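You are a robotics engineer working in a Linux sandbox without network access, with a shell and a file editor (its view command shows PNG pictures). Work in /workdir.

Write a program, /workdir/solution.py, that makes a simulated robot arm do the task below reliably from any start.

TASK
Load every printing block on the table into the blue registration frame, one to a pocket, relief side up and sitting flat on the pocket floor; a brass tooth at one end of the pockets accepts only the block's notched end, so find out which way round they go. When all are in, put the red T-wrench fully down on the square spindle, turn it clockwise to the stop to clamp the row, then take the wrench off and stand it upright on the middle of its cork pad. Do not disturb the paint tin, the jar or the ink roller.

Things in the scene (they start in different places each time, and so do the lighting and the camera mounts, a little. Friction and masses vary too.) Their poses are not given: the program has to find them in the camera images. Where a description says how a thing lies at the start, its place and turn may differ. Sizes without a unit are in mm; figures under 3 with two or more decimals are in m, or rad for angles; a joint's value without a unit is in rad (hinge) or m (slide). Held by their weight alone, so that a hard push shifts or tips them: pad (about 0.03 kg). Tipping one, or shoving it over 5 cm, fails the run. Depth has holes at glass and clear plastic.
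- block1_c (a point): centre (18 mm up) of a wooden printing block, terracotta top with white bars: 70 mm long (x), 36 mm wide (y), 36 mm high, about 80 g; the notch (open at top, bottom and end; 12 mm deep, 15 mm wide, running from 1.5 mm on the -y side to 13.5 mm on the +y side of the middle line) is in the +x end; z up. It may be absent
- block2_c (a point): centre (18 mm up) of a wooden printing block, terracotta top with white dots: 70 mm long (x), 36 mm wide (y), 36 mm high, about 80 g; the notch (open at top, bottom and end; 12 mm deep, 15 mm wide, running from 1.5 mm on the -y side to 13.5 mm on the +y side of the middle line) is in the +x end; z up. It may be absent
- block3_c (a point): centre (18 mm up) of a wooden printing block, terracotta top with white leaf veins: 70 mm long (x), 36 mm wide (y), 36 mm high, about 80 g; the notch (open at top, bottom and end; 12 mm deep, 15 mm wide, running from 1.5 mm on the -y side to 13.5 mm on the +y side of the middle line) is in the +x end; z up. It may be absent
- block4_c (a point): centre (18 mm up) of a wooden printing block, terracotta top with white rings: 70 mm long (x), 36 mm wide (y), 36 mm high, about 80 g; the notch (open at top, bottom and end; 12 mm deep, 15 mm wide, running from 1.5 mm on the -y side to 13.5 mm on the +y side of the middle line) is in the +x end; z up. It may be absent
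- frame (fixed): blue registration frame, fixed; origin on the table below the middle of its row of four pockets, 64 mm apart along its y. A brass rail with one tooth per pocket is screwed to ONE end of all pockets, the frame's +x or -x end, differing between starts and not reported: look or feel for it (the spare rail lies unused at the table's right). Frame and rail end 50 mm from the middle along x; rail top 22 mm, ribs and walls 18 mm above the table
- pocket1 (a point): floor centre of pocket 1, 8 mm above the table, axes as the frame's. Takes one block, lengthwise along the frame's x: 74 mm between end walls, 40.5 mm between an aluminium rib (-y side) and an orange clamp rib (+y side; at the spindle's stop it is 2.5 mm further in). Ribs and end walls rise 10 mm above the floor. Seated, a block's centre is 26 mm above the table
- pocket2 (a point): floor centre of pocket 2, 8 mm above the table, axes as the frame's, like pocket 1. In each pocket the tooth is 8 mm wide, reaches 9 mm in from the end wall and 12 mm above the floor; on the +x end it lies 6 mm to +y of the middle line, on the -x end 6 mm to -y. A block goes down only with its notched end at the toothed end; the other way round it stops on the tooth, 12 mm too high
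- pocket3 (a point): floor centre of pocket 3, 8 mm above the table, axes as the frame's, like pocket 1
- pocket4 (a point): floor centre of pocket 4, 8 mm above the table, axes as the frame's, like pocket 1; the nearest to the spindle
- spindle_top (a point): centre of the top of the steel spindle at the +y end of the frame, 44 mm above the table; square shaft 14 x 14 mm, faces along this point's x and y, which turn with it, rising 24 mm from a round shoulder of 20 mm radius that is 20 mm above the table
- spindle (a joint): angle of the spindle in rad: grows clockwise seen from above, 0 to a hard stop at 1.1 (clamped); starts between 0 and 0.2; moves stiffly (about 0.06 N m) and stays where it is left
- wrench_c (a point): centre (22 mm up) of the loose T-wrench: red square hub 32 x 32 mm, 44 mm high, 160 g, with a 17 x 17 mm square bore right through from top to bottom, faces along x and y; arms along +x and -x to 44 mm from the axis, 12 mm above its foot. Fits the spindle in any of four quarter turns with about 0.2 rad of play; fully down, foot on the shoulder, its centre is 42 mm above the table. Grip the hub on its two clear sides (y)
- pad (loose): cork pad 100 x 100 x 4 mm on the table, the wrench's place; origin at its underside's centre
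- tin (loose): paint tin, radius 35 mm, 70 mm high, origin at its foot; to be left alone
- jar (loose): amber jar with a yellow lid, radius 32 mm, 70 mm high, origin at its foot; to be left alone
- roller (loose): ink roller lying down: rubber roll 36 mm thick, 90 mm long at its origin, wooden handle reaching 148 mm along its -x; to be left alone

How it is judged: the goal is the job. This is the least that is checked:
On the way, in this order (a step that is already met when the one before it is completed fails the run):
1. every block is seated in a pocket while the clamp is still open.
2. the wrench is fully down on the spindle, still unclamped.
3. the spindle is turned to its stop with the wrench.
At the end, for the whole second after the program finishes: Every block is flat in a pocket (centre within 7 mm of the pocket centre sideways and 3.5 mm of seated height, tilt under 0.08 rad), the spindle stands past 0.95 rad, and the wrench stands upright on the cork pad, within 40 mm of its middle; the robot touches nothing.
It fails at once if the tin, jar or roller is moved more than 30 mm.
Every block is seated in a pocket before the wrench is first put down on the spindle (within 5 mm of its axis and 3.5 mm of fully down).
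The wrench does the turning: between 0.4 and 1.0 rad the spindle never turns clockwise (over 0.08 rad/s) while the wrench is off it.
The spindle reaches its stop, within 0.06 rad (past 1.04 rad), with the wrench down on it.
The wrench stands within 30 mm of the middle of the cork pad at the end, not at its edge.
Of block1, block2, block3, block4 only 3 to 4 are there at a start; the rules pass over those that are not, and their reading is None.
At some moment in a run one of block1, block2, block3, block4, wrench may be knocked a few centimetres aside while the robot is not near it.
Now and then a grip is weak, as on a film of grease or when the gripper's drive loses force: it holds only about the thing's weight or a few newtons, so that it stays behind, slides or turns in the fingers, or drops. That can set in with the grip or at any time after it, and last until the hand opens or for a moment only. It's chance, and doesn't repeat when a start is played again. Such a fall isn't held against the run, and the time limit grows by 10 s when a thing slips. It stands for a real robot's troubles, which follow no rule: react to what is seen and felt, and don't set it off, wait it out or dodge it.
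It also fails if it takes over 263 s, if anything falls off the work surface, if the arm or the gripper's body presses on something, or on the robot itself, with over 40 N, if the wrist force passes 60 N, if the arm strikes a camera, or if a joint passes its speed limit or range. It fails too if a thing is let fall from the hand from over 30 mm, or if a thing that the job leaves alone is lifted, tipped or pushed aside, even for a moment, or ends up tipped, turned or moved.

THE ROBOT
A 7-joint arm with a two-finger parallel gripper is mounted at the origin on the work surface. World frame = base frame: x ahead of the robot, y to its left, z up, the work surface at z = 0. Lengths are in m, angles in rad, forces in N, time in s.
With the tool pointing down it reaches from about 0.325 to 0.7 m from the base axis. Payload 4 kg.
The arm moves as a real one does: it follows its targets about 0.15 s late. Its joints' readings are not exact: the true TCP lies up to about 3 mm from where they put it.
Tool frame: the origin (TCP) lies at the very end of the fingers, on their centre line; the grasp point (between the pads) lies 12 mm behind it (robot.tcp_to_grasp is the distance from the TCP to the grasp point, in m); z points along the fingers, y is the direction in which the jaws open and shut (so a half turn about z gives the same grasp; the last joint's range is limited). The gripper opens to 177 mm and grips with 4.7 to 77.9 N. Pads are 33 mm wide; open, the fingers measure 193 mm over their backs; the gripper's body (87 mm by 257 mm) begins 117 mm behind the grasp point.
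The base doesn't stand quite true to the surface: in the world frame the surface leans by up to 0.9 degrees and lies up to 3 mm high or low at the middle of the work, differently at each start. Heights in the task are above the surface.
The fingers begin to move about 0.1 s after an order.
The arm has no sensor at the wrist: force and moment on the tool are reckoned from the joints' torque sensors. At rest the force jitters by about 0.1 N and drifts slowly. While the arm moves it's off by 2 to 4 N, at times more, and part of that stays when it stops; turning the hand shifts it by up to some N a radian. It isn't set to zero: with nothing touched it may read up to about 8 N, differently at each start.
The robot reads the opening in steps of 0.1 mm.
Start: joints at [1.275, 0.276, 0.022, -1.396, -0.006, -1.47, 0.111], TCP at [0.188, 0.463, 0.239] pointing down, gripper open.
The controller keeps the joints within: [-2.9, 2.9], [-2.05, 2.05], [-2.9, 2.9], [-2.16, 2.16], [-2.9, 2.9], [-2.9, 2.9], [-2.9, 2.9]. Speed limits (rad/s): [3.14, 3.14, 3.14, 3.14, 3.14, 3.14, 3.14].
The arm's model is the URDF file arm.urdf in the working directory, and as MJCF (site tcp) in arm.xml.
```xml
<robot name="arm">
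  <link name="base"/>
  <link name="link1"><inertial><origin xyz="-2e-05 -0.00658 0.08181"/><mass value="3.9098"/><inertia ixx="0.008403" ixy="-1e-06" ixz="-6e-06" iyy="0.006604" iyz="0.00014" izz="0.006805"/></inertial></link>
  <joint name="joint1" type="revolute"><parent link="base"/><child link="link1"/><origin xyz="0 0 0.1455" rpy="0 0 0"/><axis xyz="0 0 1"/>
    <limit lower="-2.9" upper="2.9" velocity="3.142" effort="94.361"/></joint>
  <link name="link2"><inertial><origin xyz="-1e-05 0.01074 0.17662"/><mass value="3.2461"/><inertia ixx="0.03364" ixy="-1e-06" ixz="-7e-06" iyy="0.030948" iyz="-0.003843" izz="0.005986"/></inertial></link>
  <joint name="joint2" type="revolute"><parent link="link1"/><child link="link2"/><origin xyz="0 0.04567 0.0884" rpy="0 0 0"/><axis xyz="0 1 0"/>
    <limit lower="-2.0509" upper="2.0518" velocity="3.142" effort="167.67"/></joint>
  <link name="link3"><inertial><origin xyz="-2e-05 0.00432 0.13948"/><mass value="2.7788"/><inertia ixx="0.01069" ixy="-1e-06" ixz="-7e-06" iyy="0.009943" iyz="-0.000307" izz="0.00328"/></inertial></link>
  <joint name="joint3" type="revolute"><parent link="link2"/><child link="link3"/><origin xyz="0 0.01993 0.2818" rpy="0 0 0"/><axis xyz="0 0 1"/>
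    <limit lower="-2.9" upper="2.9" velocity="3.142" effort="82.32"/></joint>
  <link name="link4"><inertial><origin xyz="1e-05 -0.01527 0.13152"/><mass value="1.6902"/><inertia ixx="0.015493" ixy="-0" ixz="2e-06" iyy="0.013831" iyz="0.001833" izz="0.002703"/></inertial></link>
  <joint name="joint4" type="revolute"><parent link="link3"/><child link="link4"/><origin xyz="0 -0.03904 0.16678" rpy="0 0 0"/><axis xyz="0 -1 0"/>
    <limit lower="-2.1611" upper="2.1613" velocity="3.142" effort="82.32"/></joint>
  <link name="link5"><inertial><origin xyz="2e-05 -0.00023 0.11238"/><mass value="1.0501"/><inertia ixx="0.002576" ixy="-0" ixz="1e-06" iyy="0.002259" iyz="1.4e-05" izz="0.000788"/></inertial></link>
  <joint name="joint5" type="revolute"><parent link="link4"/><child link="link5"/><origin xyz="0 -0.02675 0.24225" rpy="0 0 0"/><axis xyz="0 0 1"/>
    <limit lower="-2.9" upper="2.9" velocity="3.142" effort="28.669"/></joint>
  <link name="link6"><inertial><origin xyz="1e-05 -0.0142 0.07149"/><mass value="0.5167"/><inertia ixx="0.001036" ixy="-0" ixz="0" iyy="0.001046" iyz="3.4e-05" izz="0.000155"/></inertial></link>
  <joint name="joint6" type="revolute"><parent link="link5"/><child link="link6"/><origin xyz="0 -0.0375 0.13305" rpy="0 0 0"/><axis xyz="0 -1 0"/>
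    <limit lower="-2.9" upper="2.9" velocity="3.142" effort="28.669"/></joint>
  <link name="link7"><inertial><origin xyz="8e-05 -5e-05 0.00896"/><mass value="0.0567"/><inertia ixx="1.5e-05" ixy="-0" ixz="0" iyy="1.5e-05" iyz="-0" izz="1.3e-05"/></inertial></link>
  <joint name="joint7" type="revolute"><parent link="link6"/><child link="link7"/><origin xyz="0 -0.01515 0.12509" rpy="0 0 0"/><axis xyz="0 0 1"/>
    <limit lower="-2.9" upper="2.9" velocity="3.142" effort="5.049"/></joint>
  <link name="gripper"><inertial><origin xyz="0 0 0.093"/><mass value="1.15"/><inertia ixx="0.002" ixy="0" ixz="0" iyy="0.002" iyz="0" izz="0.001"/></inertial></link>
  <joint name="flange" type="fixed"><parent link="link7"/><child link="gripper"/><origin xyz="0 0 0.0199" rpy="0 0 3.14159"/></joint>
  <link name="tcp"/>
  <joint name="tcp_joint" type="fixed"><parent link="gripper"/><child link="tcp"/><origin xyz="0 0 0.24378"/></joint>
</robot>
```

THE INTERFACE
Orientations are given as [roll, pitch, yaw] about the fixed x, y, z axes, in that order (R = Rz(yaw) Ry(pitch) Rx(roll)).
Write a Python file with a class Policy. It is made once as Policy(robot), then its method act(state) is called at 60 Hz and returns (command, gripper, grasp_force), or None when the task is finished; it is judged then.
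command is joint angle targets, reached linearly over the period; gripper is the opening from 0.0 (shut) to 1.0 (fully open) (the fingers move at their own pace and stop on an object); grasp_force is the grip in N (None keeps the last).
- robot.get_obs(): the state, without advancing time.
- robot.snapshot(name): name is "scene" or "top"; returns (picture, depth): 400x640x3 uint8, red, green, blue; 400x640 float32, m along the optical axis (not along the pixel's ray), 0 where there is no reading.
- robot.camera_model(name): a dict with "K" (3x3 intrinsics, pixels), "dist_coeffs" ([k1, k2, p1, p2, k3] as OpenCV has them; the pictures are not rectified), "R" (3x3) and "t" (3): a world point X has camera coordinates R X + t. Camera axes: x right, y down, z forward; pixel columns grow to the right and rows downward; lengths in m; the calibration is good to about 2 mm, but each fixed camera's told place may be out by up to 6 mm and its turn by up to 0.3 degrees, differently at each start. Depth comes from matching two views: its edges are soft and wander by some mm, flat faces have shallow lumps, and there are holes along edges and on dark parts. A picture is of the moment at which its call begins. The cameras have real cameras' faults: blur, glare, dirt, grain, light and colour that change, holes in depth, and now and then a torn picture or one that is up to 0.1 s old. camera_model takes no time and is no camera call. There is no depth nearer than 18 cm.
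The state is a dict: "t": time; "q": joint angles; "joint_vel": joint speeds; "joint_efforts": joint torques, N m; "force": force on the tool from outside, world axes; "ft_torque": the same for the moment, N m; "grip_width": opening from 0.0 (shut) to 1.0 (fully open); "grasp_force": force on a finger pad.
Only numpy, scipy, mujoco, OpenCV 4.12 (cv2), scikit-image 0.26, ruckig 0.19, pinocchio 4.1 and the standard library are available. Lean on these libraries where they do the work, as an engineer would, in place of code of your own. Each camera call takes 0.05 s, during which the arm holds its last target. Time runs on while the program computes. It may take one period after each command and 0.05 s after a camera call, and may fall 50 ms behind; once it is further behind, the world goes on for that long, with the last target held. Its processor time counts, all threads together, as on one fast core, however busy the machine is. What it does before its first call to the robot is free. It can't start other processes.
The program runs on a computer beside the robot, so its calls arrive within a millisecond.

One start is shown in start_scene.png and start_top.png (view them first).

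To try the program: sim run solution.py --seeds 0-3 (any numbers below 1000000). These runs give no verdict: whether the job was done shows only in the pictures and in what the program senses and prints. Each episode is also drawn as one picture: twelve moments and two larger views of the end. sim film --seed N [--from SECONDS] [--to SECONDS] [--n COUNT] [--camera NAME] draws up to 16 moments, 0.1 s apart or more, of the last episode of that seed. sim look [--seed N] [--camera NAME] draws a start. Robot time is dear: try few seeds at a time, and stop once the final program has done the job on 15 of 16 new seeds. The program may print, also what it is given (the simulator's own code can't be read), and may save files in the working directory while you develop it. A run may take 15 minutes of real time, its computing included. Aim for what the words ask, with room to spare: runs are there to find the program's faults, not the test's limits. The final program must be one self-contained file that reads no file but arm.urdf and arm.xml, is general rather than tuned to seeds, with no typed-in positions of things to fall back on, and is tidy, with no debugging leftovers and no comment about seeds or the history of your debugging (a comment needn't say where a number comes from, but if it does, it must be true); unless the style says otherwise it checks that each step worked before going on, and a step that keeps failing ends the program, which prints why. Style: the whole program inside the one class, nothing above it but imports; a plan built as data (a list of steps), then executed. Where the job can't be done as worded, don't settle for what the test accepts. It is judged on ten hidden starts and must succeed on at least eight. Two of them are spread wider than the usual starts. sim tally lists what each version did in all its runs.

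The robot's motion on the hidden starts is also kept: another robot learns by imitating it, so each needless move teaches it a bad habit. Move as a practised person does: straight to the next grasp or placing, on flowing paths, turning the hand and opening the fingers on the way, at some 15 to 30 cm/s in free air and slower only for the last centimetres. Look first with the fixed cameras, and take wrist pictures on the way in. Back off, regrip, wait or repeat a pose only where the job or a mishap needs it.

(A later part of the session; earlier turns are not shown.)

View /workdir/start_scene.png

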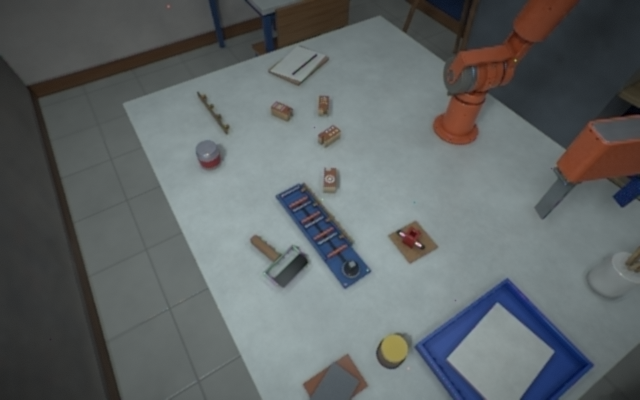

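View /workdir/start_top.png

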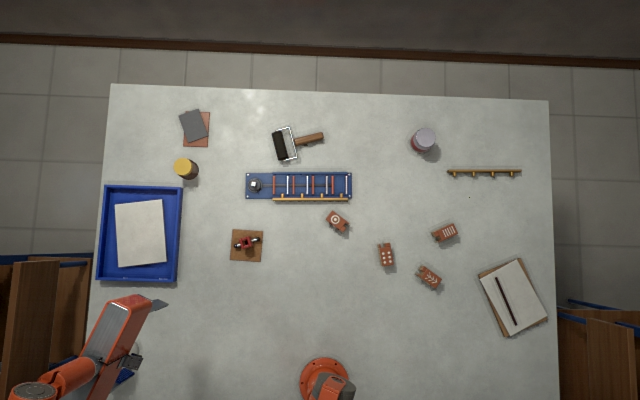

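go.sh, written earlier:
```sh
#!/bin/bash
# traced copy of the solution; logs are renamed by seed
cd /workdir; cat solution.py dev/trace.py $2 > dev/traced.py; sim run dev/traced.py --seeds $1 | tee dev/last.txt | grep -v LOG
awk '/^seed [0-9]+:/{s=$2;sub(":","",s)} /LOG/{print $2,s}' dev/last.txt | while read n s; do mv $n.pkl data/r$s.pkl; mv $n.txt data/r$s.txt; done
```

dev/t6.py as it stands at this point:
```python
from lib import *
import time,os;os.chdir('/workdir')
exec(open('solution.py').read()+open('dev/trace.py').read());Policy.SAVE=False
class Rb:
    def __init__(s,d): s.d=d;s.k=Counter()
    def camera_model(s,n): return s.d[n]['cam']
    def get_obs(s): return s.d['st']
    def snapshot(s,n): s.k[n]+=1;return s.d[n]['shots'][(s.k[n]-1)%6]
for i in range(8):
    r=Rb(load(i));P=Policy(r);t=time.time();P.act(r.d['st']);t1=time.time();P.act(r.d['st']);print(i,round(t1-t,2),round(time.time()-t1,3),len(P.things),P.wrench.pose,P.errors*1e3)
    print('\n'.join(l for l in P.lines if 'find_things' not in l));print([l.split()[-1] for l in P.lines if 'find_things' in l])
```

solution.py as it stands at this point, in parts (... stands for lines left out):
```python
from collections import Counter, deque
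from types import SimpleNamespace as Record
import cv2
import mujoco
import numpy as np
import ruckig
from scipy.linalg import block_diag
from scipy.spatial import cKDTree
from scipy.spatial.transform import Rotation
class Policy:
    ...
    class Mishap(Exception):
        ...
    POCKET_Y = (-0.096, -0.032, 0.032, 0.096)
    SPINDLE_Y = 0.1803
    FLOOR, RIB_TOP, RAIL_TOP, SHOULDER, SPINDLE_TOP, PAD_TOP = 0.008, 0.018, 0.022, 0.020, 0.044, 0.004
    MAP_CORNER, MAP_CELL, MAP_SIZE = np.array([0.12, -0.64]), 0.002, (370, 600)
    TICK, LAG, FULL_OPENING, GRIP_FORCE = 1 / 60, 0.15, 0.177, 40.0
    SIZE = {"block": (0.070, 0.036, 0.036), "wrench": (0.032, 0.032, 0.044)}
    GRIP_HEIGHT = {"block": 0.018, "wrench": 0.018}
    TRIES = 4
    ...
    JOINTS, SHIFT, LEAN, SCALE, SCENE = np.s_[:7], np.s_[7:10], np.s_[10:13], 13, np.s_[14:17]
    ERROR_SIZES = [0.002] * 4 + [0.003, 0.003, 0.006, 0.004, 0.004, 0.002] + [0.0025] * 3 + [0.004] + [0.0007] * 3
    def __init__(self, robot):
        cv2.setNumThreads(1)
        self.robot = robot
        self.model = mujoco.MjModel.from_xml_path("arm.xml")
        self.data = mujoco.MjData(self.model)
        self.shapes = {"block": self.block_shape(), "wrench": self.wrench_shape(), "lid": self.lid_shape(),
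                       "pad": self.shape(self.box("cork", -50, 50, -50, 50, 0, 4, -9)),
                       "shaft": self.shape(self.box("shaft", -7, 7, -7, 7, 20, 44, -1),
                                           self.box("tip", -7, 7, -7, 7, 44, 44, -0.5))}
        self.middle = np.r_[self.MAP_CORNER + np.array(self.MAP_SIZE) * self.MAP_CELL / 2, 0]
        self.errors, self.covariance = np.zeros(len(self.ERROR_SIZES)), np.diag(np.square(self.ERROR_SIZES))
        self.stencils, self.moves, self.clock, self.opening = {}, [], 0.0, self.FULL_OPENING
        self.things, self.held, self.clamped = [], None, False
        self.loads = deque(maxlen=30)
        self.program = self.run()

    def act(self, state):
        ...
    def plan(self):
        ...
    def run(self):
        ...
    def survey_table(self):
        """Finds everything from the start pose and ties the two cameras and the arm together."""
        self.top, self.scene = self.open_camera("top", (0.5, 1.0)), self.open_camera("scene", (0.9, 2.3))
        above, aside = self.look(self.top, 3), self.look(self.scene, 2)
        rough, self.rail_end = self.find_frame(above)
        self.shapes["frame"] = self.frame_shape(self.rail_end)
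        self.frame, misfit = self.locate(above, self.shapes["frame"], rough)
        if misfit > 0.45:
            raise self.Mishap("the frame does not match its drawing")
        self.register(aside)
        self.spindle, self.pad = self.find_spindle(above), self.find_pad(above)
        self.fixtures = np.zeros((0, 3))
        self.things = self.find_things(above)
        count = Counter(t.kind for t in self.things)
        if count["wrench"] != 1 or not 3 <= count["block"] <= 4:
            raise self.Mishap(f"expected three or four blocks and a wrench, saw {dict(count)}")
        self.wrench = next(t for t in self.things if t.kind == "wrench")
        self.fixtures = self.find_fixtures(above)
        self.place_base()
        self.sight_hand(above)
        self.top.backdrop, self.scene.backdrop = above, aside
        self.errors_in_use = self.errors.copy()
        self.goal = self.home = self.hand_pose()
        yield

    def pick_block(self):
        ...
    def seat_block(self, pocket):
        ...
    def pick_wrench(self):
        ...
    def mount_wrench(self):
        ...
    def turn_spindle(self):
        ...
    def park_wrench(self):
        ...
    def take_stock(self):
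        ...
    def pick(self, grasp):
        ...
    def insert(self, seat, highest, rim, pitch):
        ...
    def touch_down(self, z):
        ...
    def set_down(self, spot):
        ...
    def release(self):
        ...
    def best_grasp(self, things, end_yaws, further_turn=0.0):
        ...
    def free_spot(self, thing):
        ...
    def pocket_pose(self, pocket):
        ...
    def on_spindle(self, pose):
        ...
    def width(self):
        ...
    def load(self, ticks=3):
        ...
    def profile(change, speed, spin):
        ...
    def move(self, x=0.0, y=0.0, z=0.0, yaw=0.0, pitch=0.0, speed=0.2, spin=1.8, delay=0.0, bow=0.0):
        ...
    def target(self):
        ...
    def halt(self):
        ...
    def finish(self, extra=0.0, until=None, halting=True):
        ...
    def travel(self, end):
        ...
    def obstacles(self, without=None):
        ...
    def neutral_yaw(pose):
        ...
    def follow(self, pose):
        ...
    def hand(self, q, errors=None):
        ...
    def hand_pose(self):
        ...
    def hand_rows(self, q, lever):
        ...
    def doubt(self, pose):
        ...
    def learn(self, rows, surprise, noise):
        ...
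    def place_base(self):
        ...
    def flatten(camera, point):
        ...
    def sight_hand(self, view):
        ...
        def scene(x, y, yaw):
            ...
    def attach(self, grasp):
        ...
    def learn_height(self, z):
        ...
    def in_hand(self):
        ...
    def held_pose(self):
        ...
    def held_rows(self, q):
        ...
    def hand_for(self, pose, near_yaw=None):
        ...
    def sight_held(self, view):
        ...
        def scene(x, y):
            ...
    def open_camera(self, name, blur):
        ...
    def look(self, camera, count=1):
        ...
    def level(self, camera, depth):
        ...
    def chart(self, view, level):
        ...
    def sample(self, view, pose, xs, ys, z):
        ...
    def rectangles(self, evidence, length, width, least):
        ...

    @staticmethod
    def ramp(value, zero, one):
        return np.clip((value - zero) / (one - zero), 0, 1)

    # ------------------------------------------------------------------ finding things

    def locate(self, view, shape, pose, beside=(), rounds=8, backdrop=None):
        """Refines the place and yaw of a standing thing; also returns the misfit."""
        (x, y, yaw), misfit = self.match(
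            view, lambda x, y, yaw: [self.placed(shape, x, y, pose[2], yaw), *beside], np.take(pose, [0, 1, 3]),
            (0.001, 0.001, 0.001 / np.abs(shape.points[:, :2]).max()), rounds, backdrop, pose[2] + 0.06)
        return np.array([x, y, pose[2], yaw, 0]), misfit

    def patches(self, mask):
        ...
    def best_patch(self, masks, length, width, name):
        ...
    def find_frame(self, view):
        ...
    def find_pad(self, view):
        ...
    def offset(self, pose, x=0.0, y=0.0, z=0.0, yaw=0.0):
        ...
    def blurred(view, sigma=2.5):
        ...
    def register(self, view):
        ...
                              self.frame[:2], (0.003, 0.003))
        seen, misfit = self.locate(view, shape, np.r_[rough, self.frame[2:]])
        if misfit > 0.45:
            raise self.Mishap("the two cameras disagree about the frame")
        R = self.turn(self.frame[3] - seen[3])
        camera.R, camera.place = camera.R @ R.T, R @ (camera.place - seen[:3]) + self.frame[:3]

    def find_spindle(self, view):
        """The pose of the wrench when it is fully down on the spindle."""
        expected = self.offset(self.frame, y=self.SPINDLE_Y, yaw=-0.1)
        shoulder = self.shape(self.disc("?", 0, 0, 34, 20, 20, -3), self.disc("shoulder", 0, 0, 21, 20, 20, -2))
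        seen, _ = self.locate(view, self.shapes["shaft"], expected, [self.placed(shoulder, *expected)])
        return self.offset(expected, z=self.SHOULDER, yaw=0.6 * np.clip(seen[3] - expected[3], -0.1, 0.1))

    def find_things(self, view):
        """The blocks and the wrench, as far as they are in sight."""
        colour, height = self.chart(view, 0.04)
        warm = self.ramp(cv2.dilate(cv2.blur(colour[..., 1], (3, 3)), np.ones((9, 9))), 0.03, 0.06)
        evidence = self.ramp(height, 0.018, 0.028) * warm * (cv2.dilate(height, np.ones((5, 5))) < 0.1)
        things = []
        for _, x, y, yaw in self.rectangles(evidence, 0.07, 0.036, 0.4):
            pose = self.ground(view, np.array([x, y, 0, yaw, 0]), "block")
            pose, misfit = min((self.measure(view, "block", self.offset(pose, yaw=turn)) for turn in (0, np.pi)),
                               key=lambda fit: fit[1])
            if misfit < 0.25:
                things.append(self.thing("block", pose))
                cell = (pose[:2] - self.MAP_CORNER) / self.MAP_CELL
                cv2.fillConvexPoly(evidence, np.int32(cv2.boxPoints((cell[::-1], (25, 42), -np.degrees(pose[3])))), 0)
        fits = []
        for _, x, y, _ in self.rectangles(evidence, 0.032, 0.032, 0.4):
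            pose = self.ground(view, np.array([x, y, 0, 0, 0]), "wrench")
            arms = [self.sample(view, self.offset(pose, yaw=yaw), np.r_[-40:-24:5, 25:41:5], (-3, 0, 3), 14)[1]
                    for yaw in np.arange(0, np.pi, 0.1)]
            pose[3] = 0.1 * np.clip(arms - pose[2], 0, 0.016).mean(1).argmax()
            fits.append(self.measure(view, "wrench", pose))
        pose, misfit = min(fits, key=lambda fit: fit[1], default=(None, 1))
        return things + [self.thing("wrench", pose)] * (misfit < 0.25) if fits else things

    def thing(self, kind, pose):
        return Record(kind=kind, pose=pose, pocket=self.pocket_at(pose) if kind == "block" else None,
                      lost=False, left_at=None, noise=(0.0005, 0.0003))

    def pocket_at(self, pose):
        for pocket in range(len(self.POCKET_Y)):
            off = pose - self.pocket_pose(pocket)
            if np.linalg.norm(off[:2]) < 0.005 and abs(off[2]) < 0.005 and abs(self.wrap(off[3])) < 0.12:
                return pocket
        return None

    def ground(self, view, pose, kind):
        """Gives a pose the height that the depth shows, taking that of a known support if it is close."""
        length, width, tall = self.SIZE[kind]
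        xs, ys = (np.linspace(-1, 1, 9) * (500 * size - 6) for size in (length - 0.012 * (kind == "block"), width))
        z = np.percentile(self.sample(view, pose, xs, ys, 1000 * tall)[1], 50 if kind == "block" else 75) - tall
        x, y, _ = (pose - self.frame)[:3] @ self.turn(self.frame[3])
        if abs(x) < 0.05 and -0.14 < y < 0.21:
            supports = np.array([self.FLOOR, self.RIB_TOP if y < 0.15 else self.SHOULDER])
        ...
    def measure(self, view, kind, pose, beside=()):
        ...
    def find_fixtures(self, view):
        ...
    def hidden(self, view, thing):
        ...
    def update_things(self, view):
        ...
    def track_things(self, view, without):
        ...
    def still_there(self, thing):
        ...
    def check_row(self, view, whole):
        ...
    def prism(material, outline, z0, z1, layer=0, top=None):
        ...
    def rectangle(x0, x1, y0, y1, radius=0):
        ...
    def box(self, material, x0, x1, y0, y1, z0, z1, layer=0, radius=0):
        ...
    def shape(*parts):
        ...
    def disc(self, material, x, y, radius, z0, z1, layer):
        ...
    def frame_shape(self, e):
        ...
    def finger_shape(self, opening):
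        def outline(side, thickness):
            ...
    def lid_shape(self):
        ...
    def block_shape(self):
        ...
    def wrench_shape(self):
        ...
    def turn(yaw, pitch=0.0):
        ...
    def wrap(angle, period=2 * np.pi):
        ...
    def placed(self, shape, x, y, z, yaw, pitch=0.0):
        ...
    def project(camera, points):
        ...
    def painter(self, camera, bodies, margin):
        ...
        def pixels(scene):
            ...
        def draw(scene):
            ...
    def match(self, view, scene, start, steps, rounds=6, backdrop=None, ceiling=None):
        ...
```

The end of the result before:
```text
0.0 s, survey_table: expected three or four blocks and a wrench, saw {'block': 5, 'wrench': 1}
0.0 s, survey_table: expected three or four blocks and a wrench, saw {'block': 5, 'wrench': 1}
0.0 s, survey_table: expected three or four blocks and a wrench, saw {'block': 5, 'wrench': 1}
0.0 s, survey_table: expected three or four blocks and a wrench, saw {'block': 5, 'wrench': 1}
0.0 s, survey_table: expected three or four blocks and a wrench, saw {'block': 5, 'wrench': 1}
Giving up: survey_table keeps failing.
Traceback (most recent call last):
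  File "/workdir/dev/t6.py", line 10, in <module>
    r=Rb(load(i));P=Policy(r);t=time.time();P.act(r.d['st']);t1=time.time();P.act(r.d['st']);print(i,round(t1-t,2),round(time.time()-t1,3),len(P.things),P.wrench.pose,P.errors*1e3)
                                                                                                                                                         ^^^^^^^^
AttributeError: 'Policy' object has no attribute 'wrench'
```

```bash
cd /workdir; python3 - <<'E'
s=open('solution.py').read()
s=s.replace('''            pose, misfit = min((self.measure(view, "block", self.offset(pose, yaw=turn)) for turn in (0, np.pi)),
                               key=lambda fit: fit[1])
            if misfit < 0.25:
''','''            pose, misfit = min((self.measure(view, "block", self.offset(pose, yaw=turn)) for turn in (0, np.pi)),
                               key=lambda fit: fit[1])
            if misfit < 0.25 and self.shows_relief(view, pose):
''')
s=s.replace('''    def thing(self''','''    def shows_relief(self, view, pose):
        """Whether the top is terracotta next to the notch, with a lighter pattern behind that."""
        plain = self.sample(view, pose, (15, 18, 20), np.arange(-14, 12, 3), 36)[0].mean(0)
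        pattern = self.sample(view, pose, np.arange(-26, 12, 2), np.arange(-10, 11, 2), 36)[0]
        return plain[1] > 0.2 * plain[0] and np.percentile(pattern[:, 0], 90) > 1.2 * plain[0]

    def thing(self''')
open('solution.py','w').write(s)
open('dev/trace.py','a').write('''    def shows_relief(s,view,pose):
        plain = s.sample(view, pose, (15, 18, 20), np.arange(-14, 12, 3), 36)[0].mean(0)
        pattern = s.sample(view, pose, np.arange(-26, 12, 2), np.arange(-10, 11, 2), 36)[0]
        s.say('  relief',pose,plain,np.r_[plain[1:],np.percentile(pattern[:,0],90)]/plain[0]);return super().shows_relief(view,pose)
''')
E
OMP_NUM_THREADS=1 python3 dev/t6.py
```

```text
0 1.04 0.006 5 [0.51 0.24 0.   1.87 0.  ] [ -1.2   -0.05  -1.17   0.04   0.37  -0.    11.77   6.06   2.14   0.09 -10.6   -2.69  -1.59   0.33   0.     0.     0.  ]
0.00   match survey_table top [-3.22 -0.79 26.66] 0.158
0.00   match register scene [-12.23  -3.3 ] 0.029
0.00   match register scene [-1.7  -0.86 -0.57] 0.025
0.00   match find_spindle top [-1.9  -0.34 76.46] 0.833
0.00   match find_pad top [  0.08   0.49 280.08] 0.347
0.00   relief [ 0.5  -0.24  0.    1.95  0.  ] [0.61 0.32 0.26] [0.53 0.43 1.62]
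0.00   relief [ 0.56 -0.42  0.    3.12  0.  ] [0.53 0.31 0.26] [0.58 0.48 1.88]
0.00   relief [ 0.59 -0.22  0.    1.4   0.  ] [0.57 0.32 0.27] [0.57 0.48 1.61]
0.00   relief [ 0.46 -0.07  0.    1.66  0.  ] [0.6  0.32 0.26] [0.54 0.43 1.89]
0.00   relief [0.51 0.24 0.   3.67 0.  ] [0.63 0.19 0.23] [0.3  0.36 0.96]
0.00   match sight_hand top [-1.32 -1.52  1.19] 0.182
0.00   match sight_hand top [  2.11   1.94 -22.42] 0.276
0.00 learn sight_hand [  0.79   0.43 -21.23] 
0.00 pick block [ 0.46 -0.07  0.02  0.09  0.  ] 0.07 0.011 1.53
['0.021', '0.284', '0.125', '0.033', '0.008', '0.186', '0.026', '0.299', '0.558', '0.567', '0.444', '0.522', '0.244', '0.238', '0.089', '0.399', '0.273', '0.739', '0.197', '0.43']
0.0 s, survey_table: expected three or four blocks and a wrench, saw {'block': 5, 'wrench': 1}
1 1.91 0.006 5 [0.3  0.34 0.   2.77 0.  ] [ -1.04  -0.05  -1.     0.19   0.33   0.14  10.68  -3.73   4.66   0.29  -3.35 -12.44  -1.5    1.08   0.     0.     0.  ]
0.00   match survey_table top [ -2.62   0.42 -16.28] 0.021
0.00   match register scene [ 6.46 -5.94] 0.016
0.00   match register scene [-0.02 -0.01 -1.45] 0.028
0.00   match find_spindle top [ -1.    -0.74 -96.14] 0.686
0.00   match find_pad top [ -0.08  -0.05 -13.42] 0.169
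0.00   relief [ 0.34 -0.39  0.    5.74  0.  ] [0.41 0.25 0.21] [0.6  0.5  1.92]
0.00   relief [ 0.52 -0.26  0.    3.65  0.  ] [0.46 0.26 0.22] [0.57 0.48 1.57]
0.00   relief [ 0.52 -0.09  0.    4.19  0.  ] [0.49 0.27 0.23] [0.56 0.46 1.83]
0.00   relief [0.49 0.05 0.   0.21 0.  ] [0.49 0.27 0.22] [0.56 0.46 1.73]
0.00   relief [0.31 0.33 0.   5.8  0.  ] [0.43 0.1  0.14] [0.23 0.33 1.38]
0.00   match survey_table top [ -2.6    0.24 -16.28] 0.022
0.00   match register scene [ 6.4  -5.88] 0.016
0.00   match register scene [-0.02 -0.04 -0.93] 0.029
0.00   match find_spindle top [  -1.     -0.71 -102.09] 0.687
0.00   match find_pad top [ -0.8   -0.02 -54.75] 0.171
0.00   relief [ 0.34 -0.39  0.    5.74  0.  ] [0.41 0.25 0.21] [0.6  0.5  1.91]
0.00   relief [ 0.52 -0.26  0.    3.65  0.  ] [0.46 0.27 0.22] [0.58 0.49 1.57]
0.00   relief [ 0.52 -0.09  0.    4.18  0.  ] [0.49 0.28 0.23] [0.57 0.47 1.84]
0.00   relief [0.49 0.05 0.   0.21 0.  ] [0.49 0.28 0.23] [0.57 0.46 1.73]
0.00   relief [0.31 0.34 0.   2.63 0.  ] [0.56 0.26 0.2 ] [0.46 0.35 0.95]
0.00   match sight_hand top [  0.46   3.8  -26.3 ] 0.12
0.00   match sight_hand top [ 0.38 -0.89  6.87] 0.125
0.00 learn sight_hand [  0.84   2.91 -19.42] 
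0.00 pick block [ 0.52 -0.09  0.02  1.04  0.  ] 0.036 0.011 0.07
['0.133', '0.033', '0.129', '0.03', '0.156', '0.025', '0.019', '0.254', '0.576', '0.496', '0.495', '0.523', '0.075', '0.071', '0.431', '0.509', '0.488', '0.408', '0.354', '0.176', '0.645', '0.183', '0.136', '0.032', '0.13', '0.032', '0.155', '0.023', '0.02', '0.253', '0.5', '0.527', '0.574', '0.497', '0.076', '0.078', '0.434', '0.525', '0.039', '0.48', '0.313', '0.176', '0.403', '0.402', '0.711']
2 0.87 0.005 4 [0.39 0.28 0.   1.51 0.  ] [ -1.09   0.12  -0.96   0.36   0.04   0.4    8.58   6.3   -0.3    0.35 -14.48   5.21  -0.05   1.26   0.     0.     0.  ]
0.00   match survey_table top [-0.41 -0.14 -4.39] 0.038
0.00   match register scene [-5.03  7.84] 0.038
0.00   match register scene [-1.45  0.66 -5.  ] 0.042
0.00   match find_spindle top [-0.6  -0.66 49.21] 0.679
0.00   match find_pad top [ 0.21 -0.06 19.76] 0.282
0.00   relief [ 0.44 -0.12  0.    0.44  0.  ] [0.55 0.35 0.3 ] [0.63 0.54 1.46]
0.00   relief [ 0.38 -0.29  0.    5.99  0.  ] [0.51 0.32 0.29] [0.62 0.56 1.45]
0.00   relief [ 0.56 -0.25  0.    1.74  0.  ] [0.53 0.33 0.29] [0.63 0.54 1.62]
0.00   match sight_hand top [  5.12   6.18 -20.21] 0.139
0.00   match sight_hand top [-0.16 -0.31  3.26] 0.116
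0.00 learn sight_hand [  4.96   5.87 -16.96] 
0.00 pick block [ 0.44 -0.12  0.02  2.01  0.  ] 0.07 0.011 -1.58
['0.014', '0.153', '0.108', '0.024', '0.029', '0.276', '0.604', '0.598', '0.388', '0.416', '0.066', '0.158', '0.376', '0.225', '0.266']
0.0 s, survey_table: expected three or four blocks and a wrench, saw {'block': 5, 'wrench': 1}
0.0 s, survey_table: expected three or four blocks and a wrench, saw {'block': 5, 'wrench': 1}
0.0 s, survey_table: expected three or four blocks and a wrench, saw {'block': 5, 'wrench': 1}
0.0 s, survey_table: expected three or four blocks and a wrench, saw {'block': 5, 'wrench': 1}
0.0 s, survey_table: expected three or four blocks and a wrench, saw {'block': 5, 'wrench': 1}
Giving up: survey_table keeps failing.
Traceback (most recent call last):
  File "/workdir/dev/t6.py", line 10, in <module>
    r=Rb(load(i));P=Policy(r);t=time.time();P.act(r.d['st']);t1=time.time();P.act(r.d['st']);print(i,round(t1-t,2),round(time.time()-t1,3),len(P.things),P.wrench.pose,P.errors*1e3)
                                                                                                                                                         ^^^^^^^^
AttributeError: 'Policy' object has no attribute 'wrench'
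```

```bash
cd /workdir; python3 - <<'E'
s=open('solution.py').read()
a=s.index('        things = []\n        for _, x, y, yaw in self.rect');b=s.index('    def thing(self')
s=s[:a]+'''        things = []
        for _, x, y, yaw in self.rectangles(evidence, 0.07, 0.036, 0.4):
            pose = self.ground(view, np.array([x, y, 0, yaw, 0]), "block")
            if not self.has_block_outline(view, pose):
                continue
            fits = [self.measure(view, "block", self.offset(pose, yaw=turn))[0] for turn in (0, np.pi)]
            pose = max(fits, key=lambda fit: self.relief(view, fit))
            if self.relief(view, pose) > 0.1:
                things.append(self.thing("block", pose))
            cell = (pose[:2] - self.MAP_CORNER) / self.MAP_CELL
            cv2.fillConvexPoly(evidence, np.int32(cv2.boxPoints((cell[::-1], (25, 42), -np.degrees(pose[3])))), 0)
        fits = []
        for _, x, y, _ in self.rectangles(evidence, 0.032, 0.032, 0.4):
            pose = self.ground(view, np.array([x, y, 0, 0, 0]), "wrench")
            arms = [self.sample(view, self.offset(pose, yaw=yaw), np.r_[-40:-24:5, 25:41:5], (-3, 0, 3), 14)[1]
                    for yaw in np.arange(0, np.pi, 0.1)]
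            pose[3] = 0.1 * np.clip(arms - pose[2], 0, 0.016).mean(1).argmax()
            fits.append(self.measure(view, "wrench", pose)[0])
        fits = sorted((fit for fit in fits if self.hub_red(view, fit) > 0.25), key=lambda fit: self.hub_red(view, fit))
        return things + [self.thing("wrench", fit) for fit in fits[-1:]]

    def has_block_outline(self, view, pose):
        heights = self.sample(view, pose, np.arange(-24, 25, 4), np.arange(-10, 11, 4), 36)[1]
        return pose[2] < 0.03 and np.mean(np.abs(heights - pose[2] - 0.036) < 0.012) > 0.8

    def relief(self, view, pose):
        """How clearly the top is terracotta next to the notch, with a white pattern behind that."""
        plain = self.sample(view, pose, (15, 18, 20), np.arange(-14, 12, 3), 36)[0].mean(0)
        pattern = self.sample(view, pose, np.arange(-26, 0, 2), np.arange(-10, 11, 2), 36)[0]
        return max(plain[1] / (plain[0] + 0.1), 0) * (np.percentile(pattern[:, 0], 90) - plain[0]) / (plain[0] + 0.1)

    def hub_red(self, view, pose):
        """How red the least red side of the hub's top is."""
        along = np.arange(-10, 11, 4)
        sides = [self.sample(view, pose, *grid, 44)[0].mean(0) for s in (-12, 12) for grid in ((along, [s]), ([s], along))]
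        return min(side[1] / (side[0] + 0.1) for side in sides)

'''+s[b:]
s=s.replace("rounds=8, backdrop=None):\n        \"\"\"Refines","backdrop=None):\n        \"\"\"Refines").replace("rounds, backdrop, pose[2] + 0.06)","8, backdrop,\n            pose[2] + 1.4 * shape.points[:, 2].max() + 0.01)")
s=s.replace('''"shaft": self.shape(self.box("shaft", -7, 7, -7, 7, 20, 44, -1),
                                           self.box("tip", -7, 7, -7, 7, 44, 44, -0.5))}''','''"shaft": self.shape(self.box("tip", -7, 7, -7, 7, 44, 44))}''')
open('solution.py','w').write(s)
t=open('dev/trace.py').read();t=t[:t.index('    def shows_relief')]+'''    def relief(s,view,pose):
        r=super().relief(view,pose);s.say('  relief',pose,round(r,2));return r
    def hub_red(s,view,pose):
        r=super().hub_red(view,pose);s.say('  hub',pose,round(r,2));return r
'''
open('dev/trace.py','w').write(t)
t=open('dev/t6.py').read()
t=t.replace("for i in range(8):","ims=[]\nfor i in range(8):").replace("if 'find_things' not in l))","if 'spindle' in l or 'pad' in l))").replace("[l.split()[-1] for l in P.lines if 'find_things' in l]","*[l.split()[1][0]+l.split()[-1] for l in P.lines if 'relief' in l or 'hub' in l]")
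t+='''    for c in(P.top,P.scene):
        g=np.arange(25,-25.01,-.22);a=P.sample(c.backdrop,P.offset(P.frame,y=P.SPINDLE_Y),g[::2],g[::2],44)[0][:,0];n=len(g[::2]);a=cv2.resize(a.reshape(n,n),(455,455));a=np.uint8(np.dstack([a]*3)/a.max()*255)
        cv2.polylines(a,[np.int32(cv2.boxPoints(((229,229),(127,127),np.degrees(P.frame[3]-P.spindle[3]))))],True,(0,0,255));ims.append(a)
sheet(ims,'/workdir/pics/z.png')
'''
open('dev/t6.py','w').write(t)
E
OMP_NUM_THREADS=1 python3 dev/t6.py
```

View /workdir/pics/z.png

```text
0 0.98 0.007 5 [0.51 0.24 0.   1.87 0.  ] [ -1.21  -0.06  -1.19   0.04   0.38   0.    11.99   6.01   2.12   0.1  -10.6   -2.7   -1.47   0.37   0.     0.     0.  ]
0.00   match find_spindle top [-2.08 -0.27 97.04] 0.835
0.00   match find_pad top [  0.1    0.86 283.59] 0.159
r0.25 r0.01 r0.25 r0.01 r0.37 r0.37 r0.25 r0.04 r0.25 r0.34 r0.15 r0.34 h0.54 h0.0 h0.08 h-0.0 h0.08 h0.08 h0.54
1 0.96 0.006 5 [0.3  0.34 0.   2.77 0.  ] [ -1.09  -0.04  -1.04   0.21   0.33   0.16  11.02  -3.55   4.74   0.31  -3.69 -12.31  -1.04   1.12   0.     0.     0.  ]
0.00   match find_spindle top [ -1.25  -0.92 -67.08] 0.687
0.00   match find_pad top [ -0.37  -0.01 -12.05] 0.035
r-0.01 r0.37 r0.37 r0.03 r0.21 r0.21 r0.09 r0.33 r0.33 r0.29 r0.01 r0.29 r0.02 r0.02 r0.02 h0.43 h-0.04 h0.05 h0.05 h0.05 h0.43
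2 0.89 0.006 4 [0.39 0.28 0.   1.52 0.  ] [ -1.18   0.12  -1.04   0.37   0.07   0.4    9.48   6.2   -0.27   0.37 -14.48   5.2   -0.31   1.3    0.     0.     0.  ]
0.00   match find_spindle top [-0.32 -0.3  32.32] 0.682
0.00   match find_pad top [ 0.18  0.03 20.08] 0.091
r0.22 r0.02 r0.22 r0.01 r0.23 r0.23 r0.26 r0.04 r0.26 h0.78 h-0.04 h0.12 h0.11 h0.11 h0.78
3 1.01 0.006 5 [0.45 0.32 0.   0.65 0.  ] [-0.87  0.08 -0.81 -0.    0.07  0.04  6.51  0.45 -3.33 -0.09 -2.   15.51 -1.89 -0.34  0.    0.    0.  ]
0.00   match find_spindle top [  0.02   0.25 -81.74] 0.48
0.00   match find_pad top [  0.12   0.86 437.17] 0.024
r0.27 r0.02 r0.27 r0.1 r0.35 r0.35 r0.37 r0.02 r0.37 r0.18 r0.03 r0.18 r0.03 r0.04 r0.04 r0.0 r0.01 r0.01 h0.71 h0.14 h0.13 h0.14 h0.71
4 0.99 0.006 5 [0.53 0.26 0.   2.9  0.  ] [ -2.46  -0.13  -2.43  -0.06   0.83  -0.14  24.44  -2.11  -0.05   0.02   2.02 -11.21  -4.55   0.21   0.     0.     0.  ]
0.00   match find_spindle top [  -2.     -0.48 -183.32] 0.545
0.00   match find_pad top [  0.7    0.28 127.65] 0.036
r0.02 r0.31 r0.31 r0.28 r0.02 r0.28 r0.3 r0.09 r0.3 r-0.0 r0.35 r0.35 r0.03 r0.01 r0.03 r0.0 r0.0 r0.0 h0.88 h0.16 h0.07 h0.07 h0.07 h0.88
5 0.73 0.005 4 [0.47 0.38 0.   2.69 0.  ] [  0.     0.     0.     0.     0.     0.     0.    -1.91   1.04   0.   -12.27  -1.5   -2.94   0.     0.     0.     0.  ]
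0.00   match find_spindle top [-0.66 -1.12 14.72] 0.628
0.00   match find_pad top [  0.36   0.29 -23.16] 0.111
r0.01 r0.16 r0.16 r0.24 r0.1 r0.24 r0.19 r0.04 r0.19 h0.38 h-0.03 h0.12 h0.12 h0.38
6 0.91 0.007 5 [0.48 0.33 0.   1.55 0.  ] [ -1.83  -0.1   -1.81  -0.1    0.6   -0.15  17.84  -4.73  -2.22  -0.05  -0.21 -10.11  -3.24  -0.16   0.     0.     0.  ]
0.00   match find_spindle top [  -0.64   -0.33 -139.47] 0.733
0.00   match find_pad top [  -0.07    1.99 -322.15] 0.045
r0.03 r0.17 r0.17 r0.03 r0.14 r0.14 r0.21 r0.04 r0.21 r0.26 r0.09 r0.26 r0.02 r0.01 r0.02 h0.77 h0.11 h0.11 h0.77
7 0.84 0.006 5 [0.44 0.2  0.   2.   0.  ] [ -0.87  -0.09  -0.9   -0.13   0.38  -0.17   9.35   0.38  -3.59  -0.1  -12.23   6.78   1.97  -0.23   0.     0.     0.  ]
0.00   match find_spindle top [   0.12   -0.44 -124.21] 0.647
0.00   match find_pad top [ 0.27  0.91 54.3 ] 0.036
r0.09 r0.3 r0.3 r0.16 r0.03 r0.16 r0.29 r0.0 r0.29 r0.18 r0.03 r0.18 r0.0 r0.02 r0.02 h0.8 h0.1 h0.1 h0.8
```

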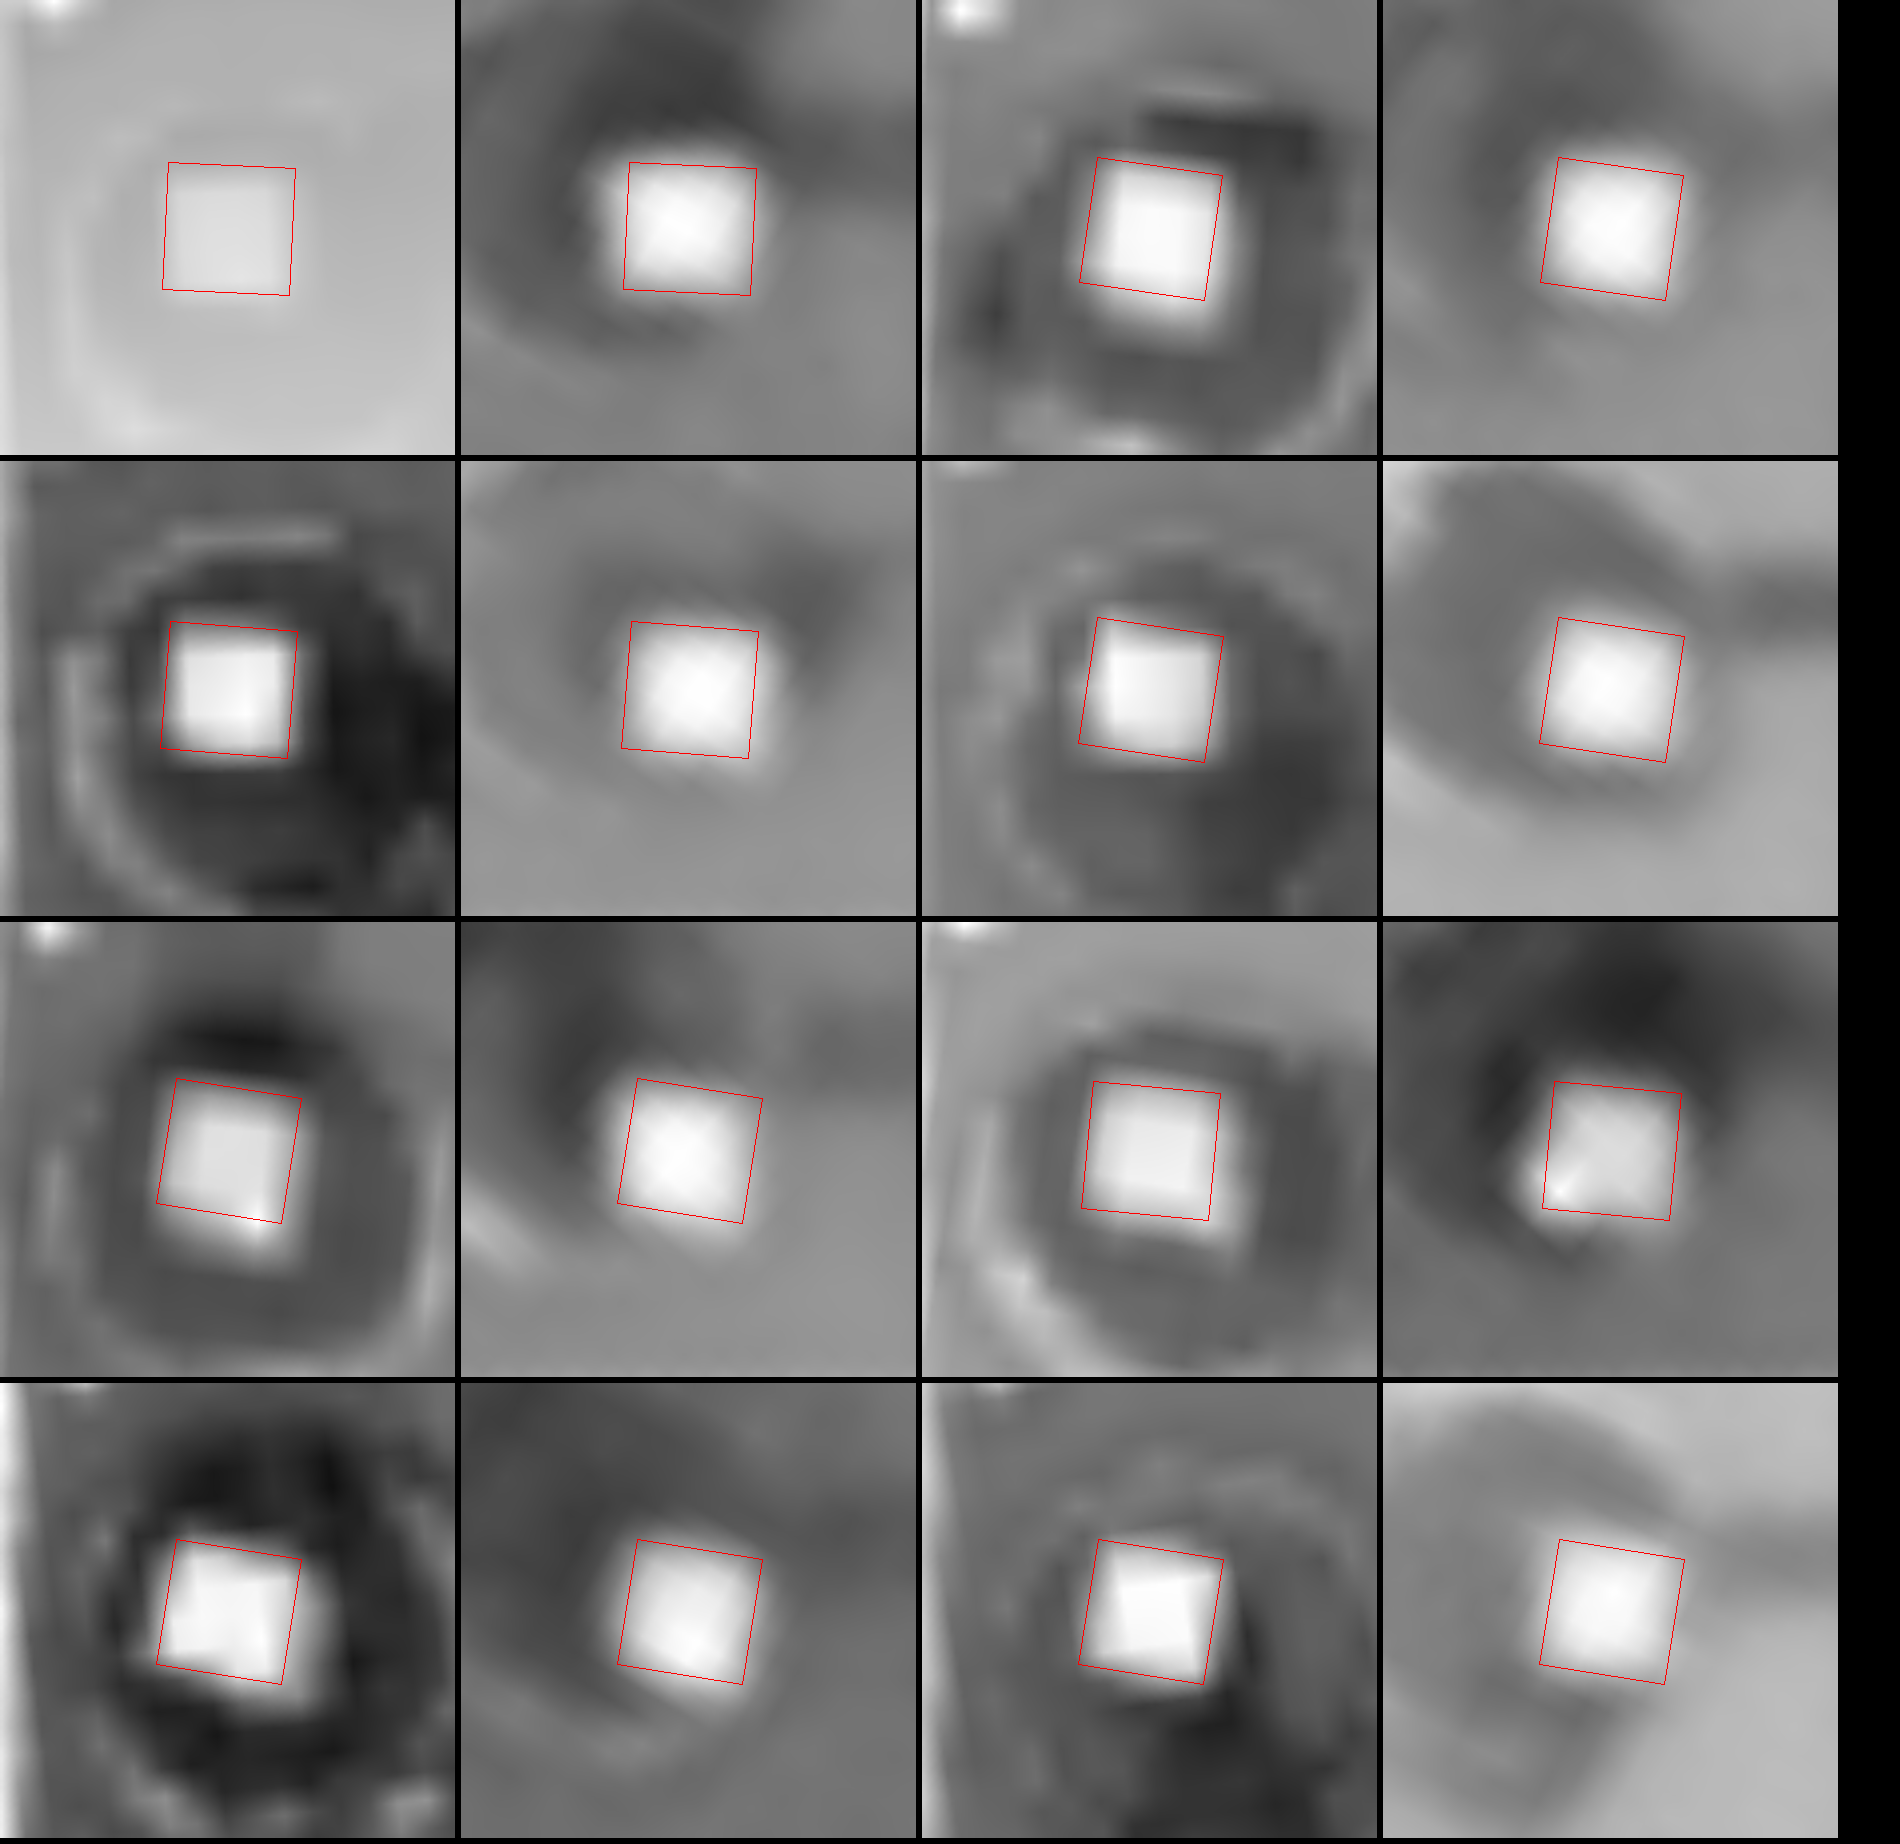

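```bash
cd /workdir; python3 - <<'E'
s=open('solution.py').read()
s=s.replace('''            fits = [self.measure(view, "block", self.offset(pose, yaw=turn))[0] for turn in (0, np.pi)]
            pose = max(fits, key=lambda fit: self.relief(view, fit))
            if self.relief(view, pose) > 0.1:''','''            fits = [self.measure(view, "block", self.offset(pose, yaw=turn)) for turn in (0, np.pi)]
            pose, misfit = max(fits, key=lambda fit: self.relief(view, fit[0]) - fit[1])
            if self.relief(view, pose) > 0.07 and misfit < 0.25:''')
s=s.replace('''        seen, _ = self.locate(view, self.shapes["shaft"], expected, [self.placed(shoulder, *expected)])
        return self.offset(expected, z=self.SHOULDER, yaw=0.6 * np.clip(seen[3] - expected[3], -0.1, 0.1))''','''        yaws = [self.locate(view, self.shapes["shaft"], expected, [self.placed(shoulder, *expected)])[0][3] for view in views]
        return self.offset(expected, z=self.SHOULDER, yaw=0.6 * np.clip(yaws - expected[3], -0.1, 0.1).mean())''').replace("def find_spindle(self, view)","def find_spindle(self, *views)").replace("self.find_spindle(above)","self.find_spindle(above, aside)")
open('solution.py','w').write(s)
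E
dev/go.sh 1-3; for i in 1 2 3; do echo == $i; grep -v -e find_ -e relief -e hub data/r$i.txt; done
```

```text
seed 1: stopped at 200.02 s: the program stopped with an error, or used up its computing time (200.02 s, 4.33 s of it while the program computed)
  peaks (forces smoothed over 0.04 s; joint_speed as a share of its limit): {'wrist_N': 22.46, 'joint_speed': 0.69}
  printed:
    Traceback (most recent call last):
      File "/workdir/dev/traced.py", line 1046, in act
    OSError: [Errno 27] File too large
    11.6 s, seat_block: the block slipped out of the fingers
    45.3 s, turn_spindle: the spindle's stop was not felt where it should be
    57.6 s, turn_spindle: the spindle's stop was not felt where it should be
    88.3 s, mount_wrench: the wrench does not go down
    114.5 s, mount_wrench: the wrench does not go down
    140.6 s, mount_wrench: the wrench does not go down
    156.6 s, turn_spindle: the spindle's stop was not felt where it should be
    190.8 s, mount_wrench: the wrench does not go down
seed 2: stopped at 70.46 s: the program stopped with an error, or used up its computing time (70.46 s, 1.49 s of it while the program computed)
  peaks (forces smoothed over 0.04 s; joint_speed as a share of its limit): {'wrist_N': 22.87, 'joint_speed': 0.7}
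  printed:
    Traceback (most recent call last):
      File "/workdir/dev/traced.py", line 1046, in act
    OSError: [Errno 27] File too large
    45.4 s, mount_wrench: the wrench does not go down
    53.1 s, pick_wrench: the wrench has moved
    Done: the blocks are clamped and the wrench is on its pad.
seed 3: stopped at 102.88 s: the program stopped with an error, or used up its computing time (102.88 s, 4.57 s of it while the program computed)
  peaks (forces smoothed over 0.04 s; joint_speed as a share of its limit): {'wrist_N': 22.71, 'joint_speed': 0.68}
  printed:
    Traceback (most recent call last):
      File "/workdir/dev/traced.py", line 1046, in act
    OSError: [Errno 27] File too large
    23.2 s, seat_block: the block does not go down
    64.7 s, turn_spindle: the spindle's stop was not felt where it should be
    77.1 s, turn_spindle: the spindle's stop was not felt where it should be
    83.3 s, pick_wrench: the wrench has moved
    88.2 s, pick_wrench: the wrench has moved
    93.0 s, pick_wrench: the wrench has moved
    97.9 s, pick_wrench: the wrench has moved
    102.8 s, pick_wrench: the wrench has moved
    Giving up: pick_wrench keeps failing.
seed 1 drawn, picture: /workdir/pics/film_12_1.png
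seed 2 drawn, picture: /workdir/pics/film_12_2.png
seed 3 drawn, picture: /workdir/pics/film_12_3.png
3 run
== 1
== 2
== 3
mv: cannot stat 'None.pkl': No such file or directory
mv: cannot stat 'None.txt': No such file or directory
mv: cannot stat 'None.pkl': No such file or directory
mv: cannot stat 'None.txt': No such file or directory
mv: cannot stat 'None.pkl': No such file or directory
mv: cannot stat 'None.txt': No such file or directory
grep: data/r1.txt: No such file or directory
grep: data/r2.txt: No such file or directory
grep: data/r3.txt: No such file or directory
```

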